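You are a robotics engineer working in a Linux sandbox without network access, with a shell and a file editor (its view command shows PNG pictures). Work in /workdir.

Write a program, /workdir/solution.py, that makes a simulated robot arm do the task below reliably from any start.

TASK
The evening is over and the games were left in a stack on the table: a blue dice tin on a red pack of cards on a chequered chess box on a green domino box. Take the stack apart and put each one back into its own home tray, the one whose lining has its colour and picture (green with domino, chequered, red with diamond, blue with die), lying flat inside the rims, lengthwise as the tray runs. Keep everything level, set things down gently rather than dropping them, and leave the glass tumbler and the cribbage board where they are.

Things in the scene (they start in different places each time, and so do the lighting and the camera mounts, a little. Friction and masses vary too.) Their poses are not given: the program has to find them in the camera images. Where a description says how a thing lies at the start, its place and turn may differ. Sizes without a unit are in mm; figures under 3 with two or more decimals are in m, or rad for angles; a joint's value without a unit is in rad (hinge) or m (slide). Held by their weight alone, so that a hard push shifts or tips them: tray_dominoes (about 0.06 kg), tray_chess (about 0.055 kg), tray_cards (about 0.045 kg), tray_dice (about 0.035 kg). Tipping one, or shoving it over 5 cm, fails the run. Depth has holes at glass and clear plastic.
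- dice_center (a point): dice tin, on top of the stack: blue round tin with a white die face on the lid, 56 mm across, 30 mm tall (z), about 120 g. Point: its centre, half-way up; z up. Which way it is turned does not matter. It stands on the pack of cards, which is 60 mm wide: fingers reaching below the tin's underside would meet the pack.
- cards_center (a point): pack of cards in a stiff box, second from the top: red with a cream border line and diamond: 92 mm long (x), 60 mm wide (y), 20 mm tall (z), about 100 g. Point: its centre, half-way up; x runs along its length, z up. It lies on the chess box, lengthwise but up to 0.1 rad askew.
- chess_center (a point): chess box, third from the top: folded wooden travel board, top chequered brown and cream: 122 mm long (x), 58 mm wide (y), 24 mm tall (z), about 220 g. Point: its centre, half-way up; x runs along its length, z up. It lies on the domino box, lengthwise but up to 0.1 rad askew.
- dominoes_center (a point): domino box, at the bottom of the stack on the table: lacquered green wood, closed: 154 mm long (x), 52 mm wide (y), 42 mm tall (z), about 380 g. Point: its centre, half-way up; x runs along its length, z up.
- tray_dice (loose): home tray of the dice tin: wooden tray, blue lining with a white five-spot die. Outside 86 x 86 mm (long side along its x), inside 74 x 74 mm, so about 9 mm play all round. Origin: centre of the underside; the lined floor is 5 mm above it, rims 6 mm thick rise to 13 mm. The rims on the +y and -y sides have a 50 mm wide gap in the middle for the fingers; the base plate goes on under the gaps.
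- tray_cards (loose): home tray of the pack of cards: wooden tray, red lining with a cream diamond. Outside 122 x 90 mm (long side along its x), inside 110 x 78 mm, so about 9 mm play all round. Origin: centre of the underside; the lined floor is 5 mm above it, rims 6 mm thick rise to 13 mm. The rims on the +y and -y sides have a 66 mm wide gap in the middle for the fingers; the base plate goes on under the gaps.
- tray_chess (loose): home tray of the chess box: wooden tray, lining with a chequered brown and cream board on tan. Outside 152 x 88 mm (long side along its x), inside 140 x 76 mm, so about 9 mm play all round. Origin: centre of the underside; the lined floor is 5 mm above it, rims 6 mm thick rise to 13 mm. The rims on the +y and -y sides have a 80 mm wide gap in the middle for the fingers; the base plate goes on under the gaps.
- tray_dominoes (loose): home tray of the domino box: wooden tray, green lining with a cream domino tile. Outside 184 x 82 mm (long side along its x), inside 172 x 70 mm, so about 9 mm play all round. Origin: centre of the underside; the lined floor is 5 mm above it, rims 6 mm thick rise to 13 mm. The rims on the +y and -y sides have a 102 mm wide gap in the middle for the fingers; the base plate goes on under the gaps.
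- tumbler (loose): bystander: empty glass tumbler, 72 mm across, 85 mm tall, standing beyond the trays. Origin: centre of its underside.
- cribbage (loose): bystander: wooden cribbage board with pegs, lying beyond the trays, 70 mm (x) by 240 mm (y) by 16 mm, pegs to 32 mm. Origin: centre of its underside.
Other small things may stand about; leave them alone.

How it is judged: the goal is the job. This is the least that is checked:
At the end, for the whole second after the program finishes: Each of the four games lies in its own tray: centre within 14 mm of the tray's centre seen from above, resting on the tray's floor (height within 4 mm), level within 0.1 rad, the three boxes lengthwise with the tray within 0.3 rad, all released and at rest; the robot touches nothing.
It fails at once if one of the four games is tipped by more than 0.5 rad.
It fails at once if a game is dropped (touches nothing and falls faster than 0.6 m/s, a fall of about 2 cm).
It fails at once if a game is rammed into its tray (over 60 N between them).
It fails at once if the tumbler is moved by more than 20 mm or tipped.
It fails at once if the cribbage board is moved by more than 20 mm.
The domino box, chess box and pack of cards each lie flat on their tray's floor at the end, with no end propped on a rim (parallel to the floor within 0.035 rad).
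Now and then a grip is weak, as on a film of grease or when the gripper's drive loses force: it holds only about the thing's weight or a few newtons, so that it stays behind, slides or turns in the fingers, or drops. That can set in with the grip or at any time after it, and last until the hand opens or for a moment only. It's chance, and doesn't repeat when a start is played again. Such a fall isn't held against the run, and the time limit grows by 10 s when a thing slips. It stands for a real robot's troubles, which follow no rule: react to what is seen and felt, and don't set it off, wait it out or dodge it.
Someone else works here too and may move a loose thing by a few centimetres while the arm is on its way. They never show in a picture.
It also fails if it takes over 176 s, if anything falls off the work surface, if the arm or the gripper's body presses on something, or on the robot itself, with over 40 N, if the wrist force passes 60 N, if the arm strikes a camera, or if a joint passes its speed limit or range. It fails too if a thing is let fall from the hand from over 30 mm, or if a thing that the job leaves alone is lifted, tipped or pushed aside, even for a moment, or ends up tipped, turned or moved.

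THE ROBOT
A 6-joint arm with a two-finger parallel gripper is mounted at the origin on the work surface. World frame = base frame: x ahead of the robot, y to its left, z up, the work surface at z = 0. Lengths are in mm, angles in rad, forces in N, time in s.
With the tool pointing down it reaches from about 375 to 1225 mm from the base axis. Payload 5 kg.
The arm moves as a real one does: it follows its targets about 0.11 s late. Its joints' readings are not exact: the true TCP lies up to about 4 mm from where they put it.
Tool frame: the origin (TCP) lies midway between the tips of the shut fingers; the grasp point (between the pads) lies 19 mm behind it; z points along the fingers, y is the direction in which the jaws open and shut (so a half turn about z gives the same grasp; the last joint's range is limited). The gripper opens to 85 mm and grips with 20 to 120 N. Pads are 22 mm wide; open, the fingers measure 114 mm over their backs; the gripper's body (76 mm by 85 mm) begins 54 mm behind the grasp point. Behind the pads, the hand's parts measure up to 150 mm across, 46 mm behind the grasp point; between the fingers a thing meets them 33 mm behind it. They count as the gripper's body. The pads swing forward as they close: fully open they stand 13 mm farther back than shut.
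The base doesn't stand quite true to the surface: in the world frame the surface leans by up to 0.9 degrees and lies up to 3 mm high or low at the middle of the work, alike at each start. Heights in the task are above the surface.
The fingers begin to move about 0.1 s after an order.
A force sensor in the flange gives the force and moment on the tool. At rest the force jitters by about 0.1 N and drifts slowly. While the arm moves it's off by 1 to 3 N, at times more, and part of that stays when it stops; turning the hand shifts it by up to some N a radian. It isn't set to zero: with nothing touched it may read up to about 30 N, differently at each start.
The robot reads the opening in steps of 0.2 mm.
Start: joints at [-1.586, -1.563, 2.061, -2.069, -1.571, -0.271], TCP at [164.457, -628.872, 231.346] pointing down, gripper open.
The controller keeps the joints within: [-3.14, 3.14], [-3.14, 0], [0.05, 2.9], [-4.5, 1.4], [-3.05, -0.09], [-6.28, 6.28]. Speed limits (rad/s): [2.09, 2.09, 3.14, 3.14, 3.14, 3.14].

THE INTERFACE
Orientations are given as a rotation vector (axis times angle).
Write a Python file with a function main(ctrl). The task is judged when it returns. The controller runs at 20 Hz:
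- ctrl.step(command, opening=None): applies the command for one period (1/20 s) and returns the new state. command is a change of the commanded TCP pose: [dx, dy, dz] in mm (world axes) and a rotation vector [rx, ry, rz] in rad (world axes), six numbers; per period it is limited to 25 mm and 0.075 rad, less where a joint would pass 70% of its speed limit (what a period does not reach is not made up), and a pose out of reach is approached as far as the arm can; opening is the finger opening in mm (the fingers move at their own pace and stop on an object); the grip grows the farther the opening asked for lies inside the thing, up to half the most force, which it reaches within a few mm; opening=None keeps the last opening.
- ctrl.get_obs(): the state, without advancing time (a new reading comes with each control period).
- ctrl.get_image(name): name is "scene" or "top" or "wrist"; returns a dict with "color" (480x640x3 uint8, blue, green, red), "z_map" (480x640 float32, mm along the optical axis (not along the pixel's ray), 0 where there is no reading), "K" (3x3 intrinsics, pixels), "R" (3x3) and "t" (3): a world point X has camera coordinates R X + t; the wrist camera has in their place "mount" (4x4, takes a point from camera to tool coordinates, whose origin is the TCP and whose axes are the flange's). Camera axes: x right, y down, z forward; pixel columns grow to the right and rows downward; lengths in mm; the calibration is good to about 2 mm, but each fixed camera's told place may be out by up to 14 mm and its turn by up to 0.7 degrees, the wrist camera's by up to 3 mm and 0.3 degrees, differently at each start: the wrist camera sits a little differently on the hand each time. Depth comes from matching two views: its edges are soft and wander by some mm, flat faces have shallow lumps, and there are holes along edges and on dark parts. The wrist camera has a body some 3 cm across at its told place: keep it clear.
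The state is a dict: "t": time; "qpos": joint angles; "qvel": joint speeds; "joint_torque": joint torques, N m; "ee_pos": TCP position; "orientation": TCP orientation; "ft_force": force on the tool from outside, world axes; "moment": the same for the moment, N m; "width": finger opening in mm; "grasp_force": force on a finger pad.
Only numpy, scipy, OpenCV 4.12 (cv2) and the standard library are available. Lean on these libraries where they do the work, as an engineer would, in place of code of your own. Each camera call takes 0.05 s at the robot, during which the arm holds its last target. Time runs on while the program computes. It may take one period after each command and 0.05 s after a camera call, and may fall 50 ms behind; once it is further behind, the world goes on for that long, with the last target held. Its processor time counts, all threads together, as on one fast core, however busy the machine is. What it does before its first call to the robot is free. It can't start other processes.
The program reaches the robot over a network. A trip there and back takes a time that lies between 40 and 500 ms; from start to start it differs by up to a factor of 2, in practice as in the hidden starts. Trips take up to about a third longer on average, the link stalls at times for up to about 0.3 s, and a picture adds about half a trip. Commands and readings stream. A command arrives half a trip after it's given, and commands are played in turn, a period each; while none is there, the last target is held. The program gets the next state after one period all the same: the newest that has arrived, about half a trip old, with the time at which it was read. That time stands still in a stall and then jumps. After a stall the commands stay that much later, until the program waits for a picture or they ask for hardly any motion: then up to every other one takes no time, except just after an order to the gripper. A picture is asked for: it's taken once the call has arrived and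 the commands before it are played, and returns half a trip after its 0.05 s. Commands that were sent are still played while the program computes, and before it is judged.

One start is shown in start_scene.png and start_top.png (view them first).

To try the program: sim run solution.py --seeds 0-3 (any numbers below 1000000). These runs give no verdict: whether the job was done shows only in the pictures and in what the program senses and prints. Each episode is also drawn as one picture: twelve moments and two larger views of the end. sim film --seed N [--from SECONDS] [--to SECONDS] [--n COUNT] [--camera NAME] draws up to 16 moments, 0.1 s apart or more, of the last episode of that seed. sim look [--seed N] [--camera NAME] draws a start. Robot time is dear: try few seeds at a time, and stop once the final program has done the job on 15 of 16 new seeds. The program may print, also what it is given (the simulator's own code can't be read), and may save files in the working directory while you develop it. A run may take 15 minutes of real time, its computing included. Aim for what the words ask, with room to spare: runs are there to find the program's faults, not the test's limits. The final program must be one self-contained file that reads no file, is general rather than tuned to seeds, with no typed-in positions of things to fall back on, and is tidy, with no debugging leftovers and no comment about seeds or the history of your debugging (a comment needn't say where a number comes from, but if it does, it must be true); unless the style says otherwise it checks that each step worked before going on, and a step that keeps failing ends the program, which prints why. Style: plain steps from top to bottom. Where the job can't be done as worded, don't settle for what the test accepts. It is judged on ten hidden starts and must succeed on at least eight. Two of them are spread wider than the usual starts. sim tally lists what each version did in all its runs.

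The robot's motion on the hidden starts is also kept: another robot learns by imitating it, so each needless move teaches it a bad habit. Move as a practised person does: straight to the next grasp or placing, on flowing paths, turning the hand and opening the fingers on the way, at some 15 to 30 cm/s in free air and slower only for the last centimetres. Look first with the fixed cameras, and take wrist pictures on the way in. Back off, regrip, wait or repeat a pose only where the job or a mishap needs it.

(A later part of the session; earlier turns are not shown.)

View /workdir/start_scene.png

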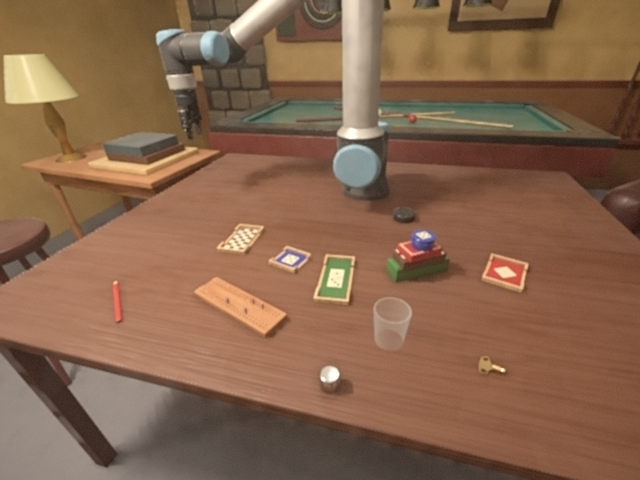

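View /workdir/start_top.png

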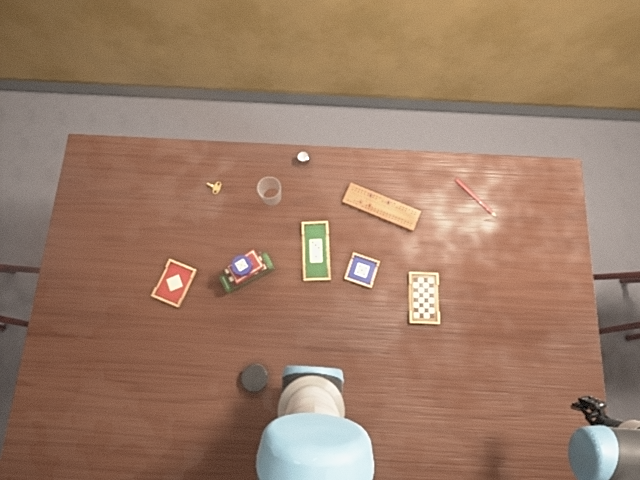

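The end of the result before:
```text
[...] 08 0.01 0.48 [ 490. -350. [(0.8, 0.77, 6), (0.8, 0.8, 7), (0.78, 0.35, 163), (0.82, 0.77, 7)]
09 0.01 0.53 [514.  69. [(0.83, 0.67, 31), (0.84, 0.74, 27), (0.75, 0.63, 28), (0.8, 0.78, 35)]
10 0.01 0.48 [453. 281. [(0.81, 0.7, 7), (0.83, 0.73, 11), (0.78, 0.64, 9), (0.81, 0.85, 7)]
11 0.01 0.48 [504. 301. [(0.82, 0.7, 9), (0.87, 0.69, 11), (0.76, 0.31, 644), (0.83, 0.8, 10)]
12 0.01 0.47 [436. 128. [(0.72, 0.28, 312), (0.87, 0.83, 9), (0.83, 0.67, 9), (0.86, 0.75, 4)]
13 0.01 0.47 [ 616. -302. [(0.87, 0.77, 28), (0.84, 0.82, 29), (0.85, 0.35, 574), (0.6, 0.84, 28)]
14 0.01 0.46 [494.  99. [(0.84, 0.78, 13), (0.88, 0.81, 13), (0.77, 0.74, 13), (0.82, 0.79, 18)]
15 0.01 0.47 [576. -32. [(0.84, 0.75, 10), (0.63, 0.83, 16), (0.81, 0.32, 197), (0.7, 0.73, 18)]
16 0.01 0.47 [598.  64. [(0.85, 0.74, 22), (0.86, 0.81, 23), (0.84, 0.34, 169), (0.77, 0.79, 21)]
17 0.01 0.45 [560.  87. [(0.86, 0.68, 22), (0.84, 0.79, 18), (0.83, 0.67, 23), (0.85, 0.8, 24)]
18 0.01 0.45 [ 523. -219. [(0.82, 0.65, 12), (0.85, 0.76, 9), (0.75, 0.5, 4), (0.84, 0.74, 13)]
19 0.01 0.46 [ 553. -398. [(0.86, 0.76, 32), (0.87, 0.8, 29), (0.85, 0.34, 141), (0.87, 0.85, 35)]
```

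```bash
cd /workdir; cat > rec_tail.py <<'E'

_main = main
def main(ctrl):
    import pickle
    L=[];P=[]
    class W:
        def get_obs(s): return ctrl.get_obs()
        def step(s,c,o=None):
            r=ctrl.step(c,o);L.append((np.array(c),o,r));return r
        def get_image(s,n):
            im=ctrl.get_image(n);P.append((n,im,len(L),ctrl.get_obs()));return im
    try:_main(W())
    finally:
        name='d/run_%d.pkl'%int(abs(P[0][1]['t'][0])*1e4);print(name)
        pickle.dump((L,P),open(name,'wb'))
E
cat > dev.sh <<'E'
cat solution.py rec_tail.py > dev.py; sim run dev.py --seeds $1 | tee out.txt
awk '/^seed [0-9]+: /{s=$2;sub(":","",s)} /d\/run_/{system("mv "$1" d/r"s".pkl")}' out.txt
E
bash dev.sh 1
```

```text
seed 1: ran (35.12 s, 0.76 s of it while the program computed)
  peaks (forces smoothed over 0.04 s; joint_speed as a share of its limit): {'wrist_N': 33.14, 'joint_speed': 0.54}
  printed:
       search [5.7400e-01 5.3700e-01 5.5443e+01 3.7543e+01 1.8000e-02 8.6142e+01] [ 19.1 -35.9 -24. ]
       search [6.0400e-01 4.8800e-01 5.5770e+01 4.1292e+01 6.0000e-03 8.5972e+01] [ 11.    6.3 -24.7]
       search [9.41000e-01 9.61000e-01 4.89090e+01 5.13960e+01 1.50000e-02 1.15897e+02] [ 11.4 -15.1   5.5]
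       depth 17
       track [0.9  0.84] [ 1.   2.  -0.8] [0.006 0.    0.   ]
       tray [0.93 0.79] [ 16. -14.   9.] 0.012
       contact True -0.6 -2.2
       track [0.96 0.98] [-0.  0. -0.] [-0.     0.007  0.   ]
       placed [-0.   0.  -0.7] 0.007 0.0
    dice tin: in its tray at 9.6 s
       search [9.3300e-01 9.6000e-01 5.5773e+01 8.9986e+01 1.1000e-02 8.6238e+01] [ 3.2 -2.1  0.1]
       depth 13
       track [0.94 0.72] [ 1.   2.  -0.8] [0.003 0.001 0.012]
       tray [0.93 0.55] [ 15.  -21.    2.6] 0.012
       contact True -0.3 -2.4
       track [0.96 0.85] [ 0.  -0.   0.1] [0.002 0.001 0.   ]
       placed [-0.   0.  -0.2] 0.002 0.0
    pack of cards: in its tray at 17.1 s
       search [9.23000e-01 9.60000e-01 5.40450e+01 1.17346e+02 1.20000e-02 6.62380e+01] [ 1.1  0.3 -0.1]
       depth 16
       track [0.94 0.62] [-0.   2.  -0.8] [0. 0. 0.]
       tray [0.91 0.66] [ 10.  -14.   10.7] -0.012
       contact True -0.5 -2.1
       track [0.94 0.73] [-0.  -0.   0.1] [ 0.001  0.001 -0.012]
       placed [ 0.   0.  -0.4] 0.001 -0.012
    chess box: in its tray at 24.8 s
       search [9.10000e-01 9.64000e-01 4.82380e+01 1.48588e+02 1.30000e-02 4.23240e+01] [-2.5 -0.2 -0. ]
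       depth 26
       track [0.93 0.57] [-0.   2.  -0.6] [0.004 0.003 0.   ]
       tray [0.93 0.44] [ 14.  -17.    4.1] 0.012
       contact True -0.0 -1.5
       track [0.93 0.64] [-0.  0. -0.] [0.    0.003 0.   ]
       placed [-0.   0.  -0.1] 0.003 0.0
    domino box: in its tray at 32.9 s
    d/run_172081.pkl
seed 1 drawn, picture: /workdir/pics/film_24_1.png
1 run
```

View /workdir/pics/film_24_1.png

```bash
cd /workdir; cat > pl.py <<'E'
import pickle,sys,numpy as np,cv2
L,P=pickle.load(open(f'd/r{sys.argv[1]}.pkl','rb'))
t=np.array([r['t'] for c,o,r in L]);p=np.array([r['ee_pos'] for c,o,r in L]);F=np.array([r['ft_force'] for c,o,r in L]);c=np.array([c for c,o,r in L])
rows=[('z',p[:,2:],0,280),('speed',np.c_[np.linalg.norm(c[:,:3],axis=1)*20,np.linalg.norm(c[:,3:],axis=1)*20*200],0,330),('F',F-F[0],-10,35),('w,grip',np.array([[r['width'],r['grasp_force']] for _,_,r in L]),0,90)]
I=np.full((880,1900,3),255,'u1')
X=lambda t_:(t_/t[-1]*1890).astype(int)
for k,(n,y,a,b) in enumerate(rows):
    cv2.putText(I,f'{n} {a}..{b}',(5,k*220+15),0,.5,0);cv2.line(I,(0,k*220+215),(1900,k*220+215),(180,)*3)
    for j in range(y.shape[1]):cv2.polylines(I,[np.c_[X(t),k*220+215-(y[:,j]-a)/(b-a)*210].astype('i4')],False,[(200,0,0),(0,150,0),(0,0,220)][j])
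for s in range(0,int(t[-1]),2):cv2.putText(I,str(s),(int(s/t[-1]*1890),878),0,.4,0)
for n,im,i,o in P:x=int(o['t']/t[-1]*1890);cv2.line(I,(x,0),(x,880),(200,200,0))
cv2.imwrite('m.png',I)
W=[cv2.resize(im['color'],(480,360)) for n,im,i,o in P if n=='wrist']
for w,o in zip(W,[o for n,im,i,o in P if n=='wrist']):cv2.putText(w,'%.1f'%o['t'],(5,20),0,.7,(255,255,255),2)
W+=[W[0]*0]*(-len(W)%4)
cv2.imwrite('m2.png',np.vstack([np.hstack(W[i:i+4]) for i in range(0,len(W),4)]))
if len(sys.argv)>2:
    z=p[0,2]+np.cumsum(c[:,2])
    for i in range(len(L)):
        if float(sys.argv[2])<t[i]<float(sys.argv[3]):print('%.2f cmd %.2f z %.2f'%(t[i],z[i],p[i,2]),(F[i]-F[0]).round(1),round(L[i][2]['width'],1),round(L[i][2]['grasp_force'],1),L[i][1])
E
python3 pl.py 1 7.9 9.8
```

View /workdir/m.png

View /workdir/m2.png

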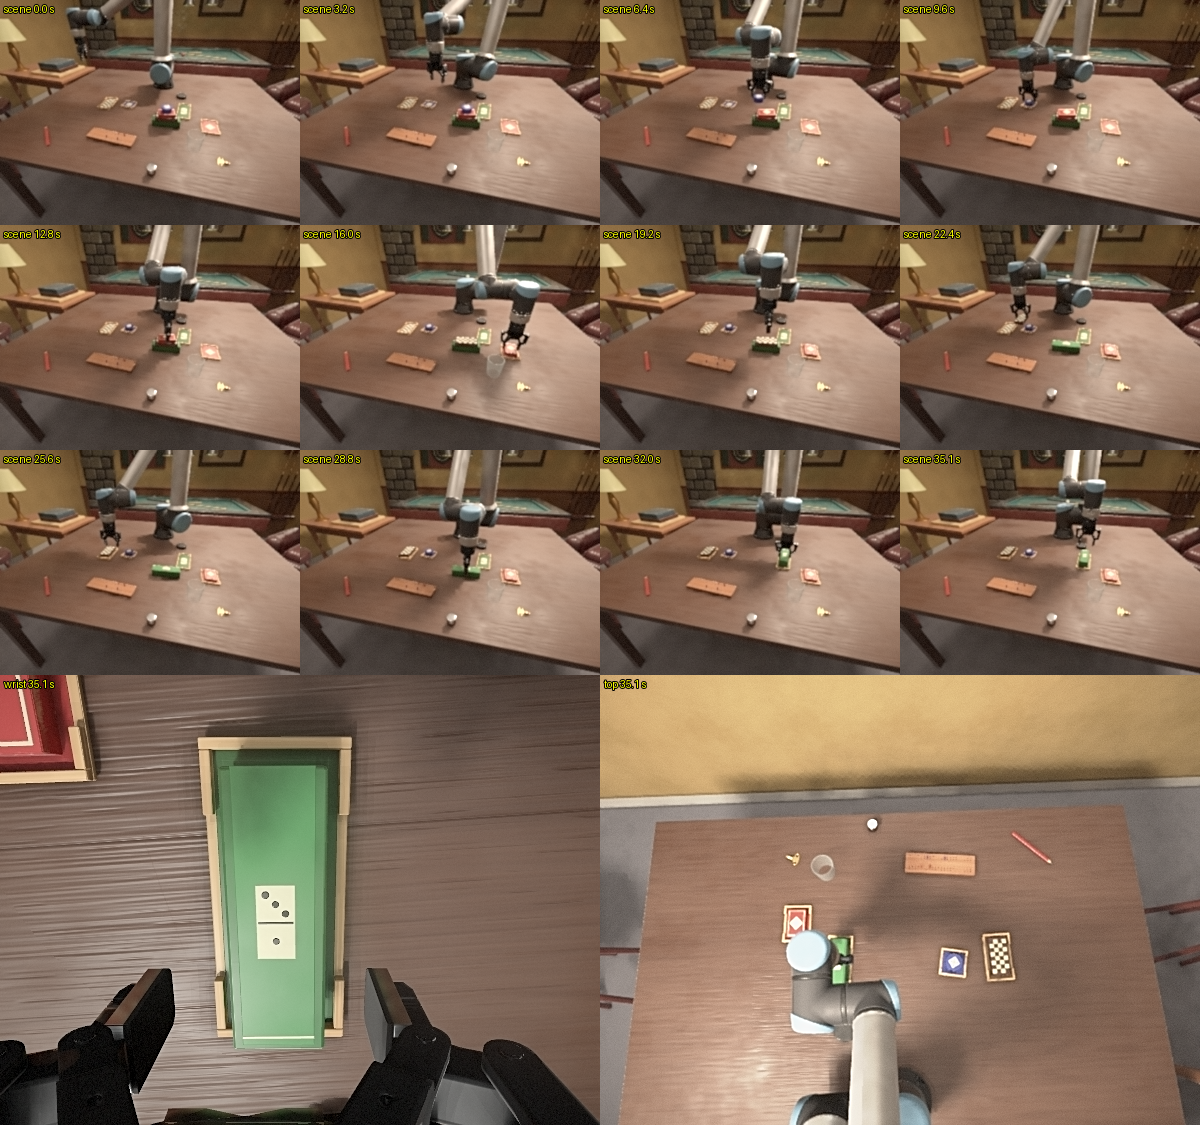

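```text
7.92 cmd 65.41 z 72.03 [ 1.3  3.6 -0.2] 53.7 63.1 44.0
7.97 cmd 59.41 z 71.73 [2.2 4.7 0.1] 53.7 63.1 44.0
8.03 cmd 52.74 z 70.65 [1.2 4.8 0.4] 53.7 63.1 44.0
8.07 cmd 46.64 z 68.12 [0.9 4.1 0.7] 53.7 63.1 44.0
8.12 cmd 41.77 z 63.87 [ 2.6  2.9 -0.1] 53.7 63.1 44.0
8.18 cmd 38.14 z 58.30 [ 1.8  2.9 -0.2] 53.7 63.1 44.0
8.22 cmd 35.63 z 52.28 [ 1.5  4.  -1.5] 53.7 63.1 44.0
8.28 cmd 33.89 z 46.69 [ 1.1  3.5 -1.1] 53.7 63.1 44.0
8.32 cmd 32.45 z 42.04 [ 1.5  4.4 -1.5] 53.7 63.1 44.0
8.38 cmd 31.05 z 38.46 [ 1.5  4.1 -0.3] 53.7 63.1 44.0
8.42 cmd 29.65 z 36.23 [ 1.8  4.4 -1. ] 53.7 63.1 44.0
8.47 cmd 28.31 z 33.91 [ 1.9  4.3 -1.3] 53.7 63.1 44.0
8.53 cmd 27.13 z 32.31 [ 1.6  4.4 -1.1] 53.7 63.1 44.0
8.57 cmd 26.23 z 30.86 [ 1.9  4.  -1.1] 53.7 63.1 44.0
8.62 cmd 25.59 z 29.48 [ 1.8  4.6 -0.7] 53.7 63.1 44.0
8.68 cmd 25.14 z 28.25 [ 1.5  3.9 -1.2] 53.7 63.1 44.0
8.72 cmd 24.74 z 27.13 [ 1.8  4.2 -1.2] 53.7 63.1 44.0
8.78 cmd 24.34 z 26.26 [ 1.8  4.4 -1.2] 53.7 63.1 44.0
8.82 cmd 23.94 z 25.60 [ 1.5  3.9 -0.7] 53.7 63.1 44.0
8.88 cmd 23.54 z 25.08 [ 1.5  4.1 -0.4] 53.7 63.1 44.0
8.93 cmd 23.14 z 24.64 [ 1.2  4.2 -0.7] 53.7 63.1 44.0
8.97 cmd 22.74 z 24.24 [ 1.2  4.3 -1. ] 53.7 63.1 44.0
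9.03 cmd 22.34 z 23.83 [ 1.7  3.9 -1.1] 53.7 63.1 44.0
9.07 cmd 21.95 z 23.49 [ 0.1  5.5 10.4] 53.7 63.9 44.0
9.12 cmd 23.49 z 23.37 [-0.9  6.5 19.1] 53.7 64.8 44.0
9.18 cmd 23.49 z 23.27 [-1.1  7.4 27.4] 53.7 65.6 72.0
9.22 cmd 23.49 z 23.27 [-0.4  7.8 27. ] 53.7 65.8 72.0
9.28 cmd 23.49 z 23.50 [2.7 3.4 5.5] 53.7 63.4 72.0
9.32 cmd 23.49 z 23.57 [ 1.6  4.6 -0.2] 54.4 42.1 72.0
9.38 cmd 23.49 z 23.50 [1.4 3.9 0.5] 60.8 0.0 72.0
9.61 cmd 23.72 z 23.49 [1.7 4.2 0.4] 71.9 0.0 72.0
9.66 cmd 24.78 z 23.49 [1.5 4.1 0.5] 71.9 0.0 72.0
9.71 cmd 27.34 z 23.51 [1.7 4.3 0.3] 71.9 0.0 72.0
9.76 cmd 31.84 z 23.69 [1.6 4.1 0.2] 71.9 0.0 72.0
```

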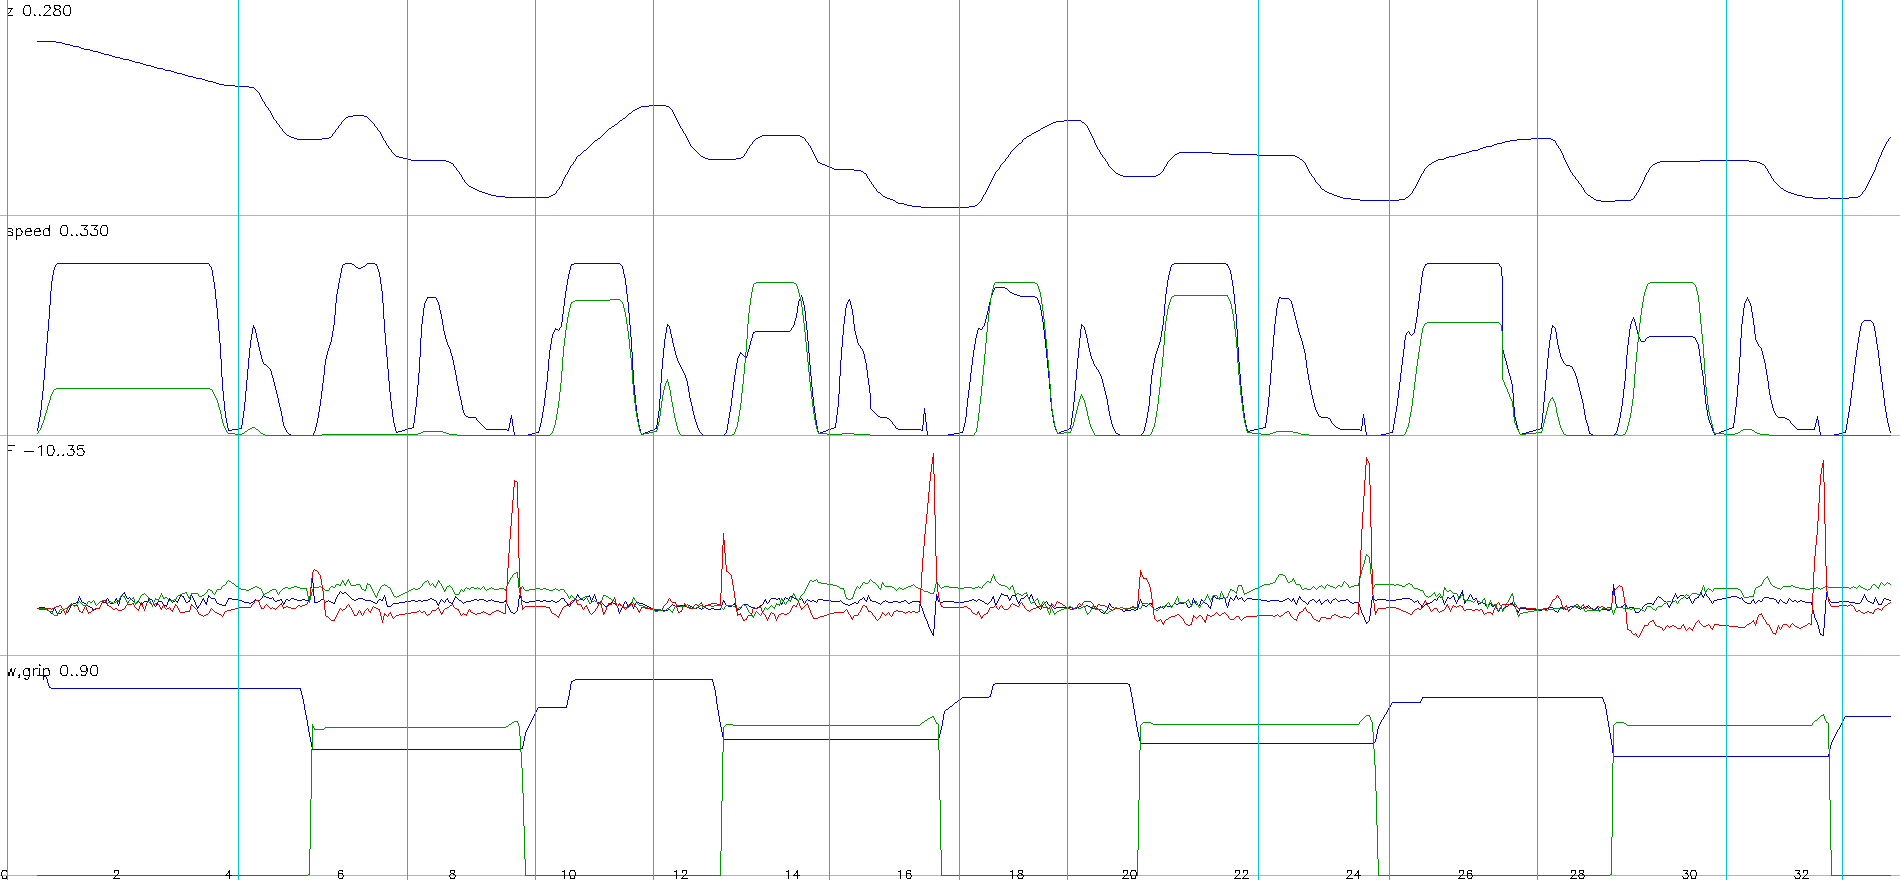

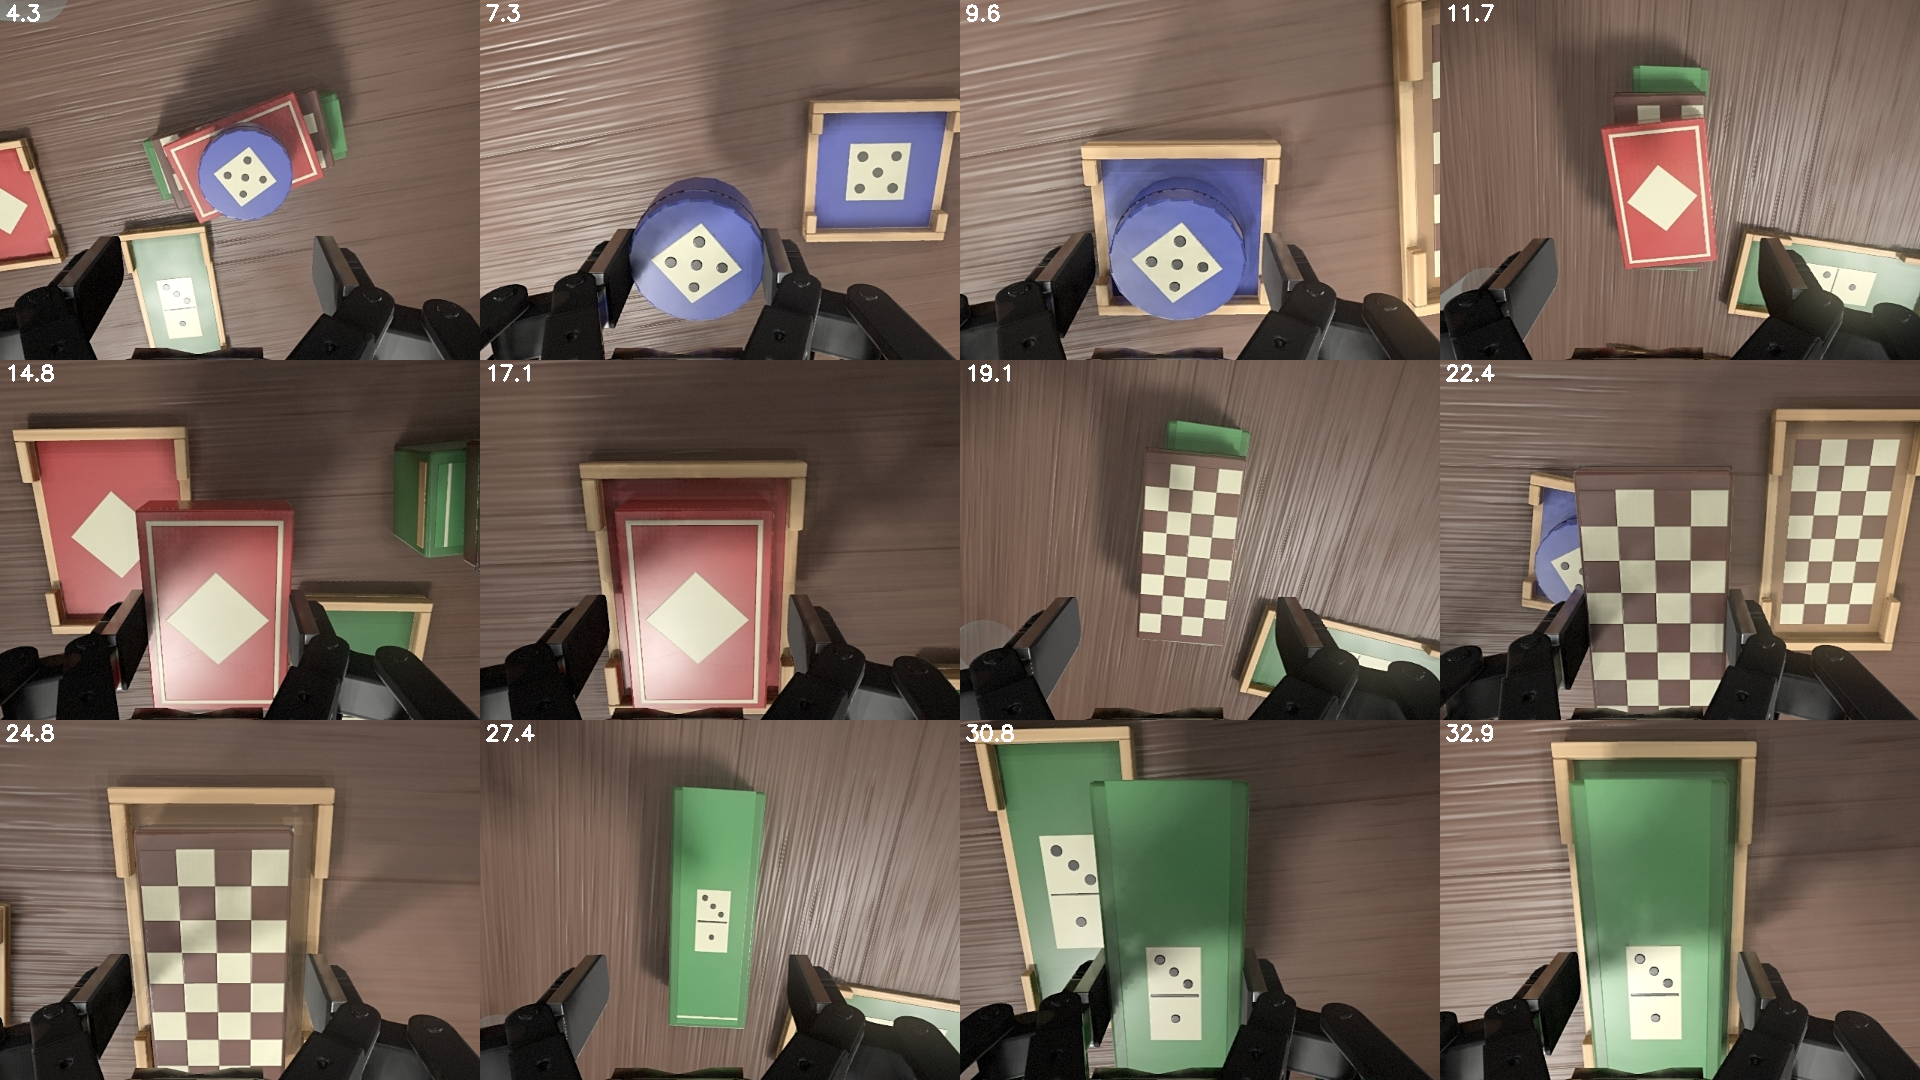

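```bash
cd /workdir; (cat solution.py; cat <<'E'

def main(ctrl):
    j=Job(ctrl);j.survey();g=j.games[0];j.pick(g,0.);a=j.arm
    for o in (50,52,53,54,54.5,55,55.5,56,55,54.5):
        a.opening=o;a.wait_for(lambda:False,.45);print(o,a.state['width'],round(a.state['grasp_force'],1),a.state['ft_force'].round(1))
    f0=a.state['ft_force'][2]
    for i in range(30):
        a.step(raised(a.pose,-.12));print(round(i*.12,2),round(a.state['ft_force'][2]-f0,1),round(a.state['grasp_force'],1),end=' | ')
        if a.state['ft_force'][2]-f0>42:break
    a.opening=70;a.wait_for(lambda:False,.4)
E
) > exp.py; sim run exp.py --seeds 5
```

```text
seed 5: ran (12.47 s, 0.87 s of it while the program computed)
  peaks (forces smoothed over 0.04 s; joint_speed as a share of its limit): {'wrist_N': 44.74, 'joint_speed': 0.21}
  printed:
       search [6.0700e-01 6.1000e-01 5.6498e+01 3.6852e+01 1.5000e-02 8.6899e+01] [ 33.  -24.3 -20.6]
       search [9.51000e-01 9.53000e-01 5.12170e+01 5.12310e+01 1.80000e-02 1.16655e+02] [ 10.5 -11.    9. ]
       depth 17
    50 53.946 63.4 [  2.2 -16.2   2.9]
    52 53.946 63.4 [  2.3 -16.1   2.8]
    53 53.946 63.4 [  2.2 -16.1   2.8]
    54 54.168 55.7 [  2.7 -16.5   1.9]
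    54.5 54.612 39.8 [  2.5 -16.6   0.5]
    55 55.056 24.6 [  2.4 -16.7  -0.6]
    55.5 55.5 10.6 [  2.  -16.4  -1.9]
    56 55.944 0.0 [  1.6 -16.4  -2.7]
    55 55.278 17.3 [  1.6 -16.   -0.7]
    54.5 55.056 27.5 [  1.4 -15.8   0.5]
    0.0 -0.1 27.5 | 0.12 0.0 27.5 | 0.24 0.9 27.5 | 0.36 1.8 27.5 | 0.48 3.3 27.6 | 0.6 4.8 27.7 | 0.72 6.2 27.9 | 0.84 7.6 28.0 | 0.96 9.0 28.1 | 1.08 10.1 28.2 | 1.2 11.8 28.3 | 1.32 13.1 28.5 | 1.44 14.6 28.6 | 1.56 15.8 28.7 | 1.68 17.0 28.8 | 1.8 18.3 28.9 | 1.92 19.7 29.1 | 2.04 20.8 29.2 | 2.16 22.3 29.3 | 2.28 23.4 29.4 | 2.4 24.5 29.5 | 2.52 26.1 29.7 | 2.64 27.4 29.8 | 2.76 29.0 29.9 | 2.88 30.0 30.0 | 3.0 31.5 30.2 | 3.12 32.8 30.3 | 3.24 34.2 30.4 | 3.36 35.2 30.5 | 3.48 36.9 30.6 | 
seed 5 drawn, picture: /workdir/pics/film_25_5.png
1 run
```

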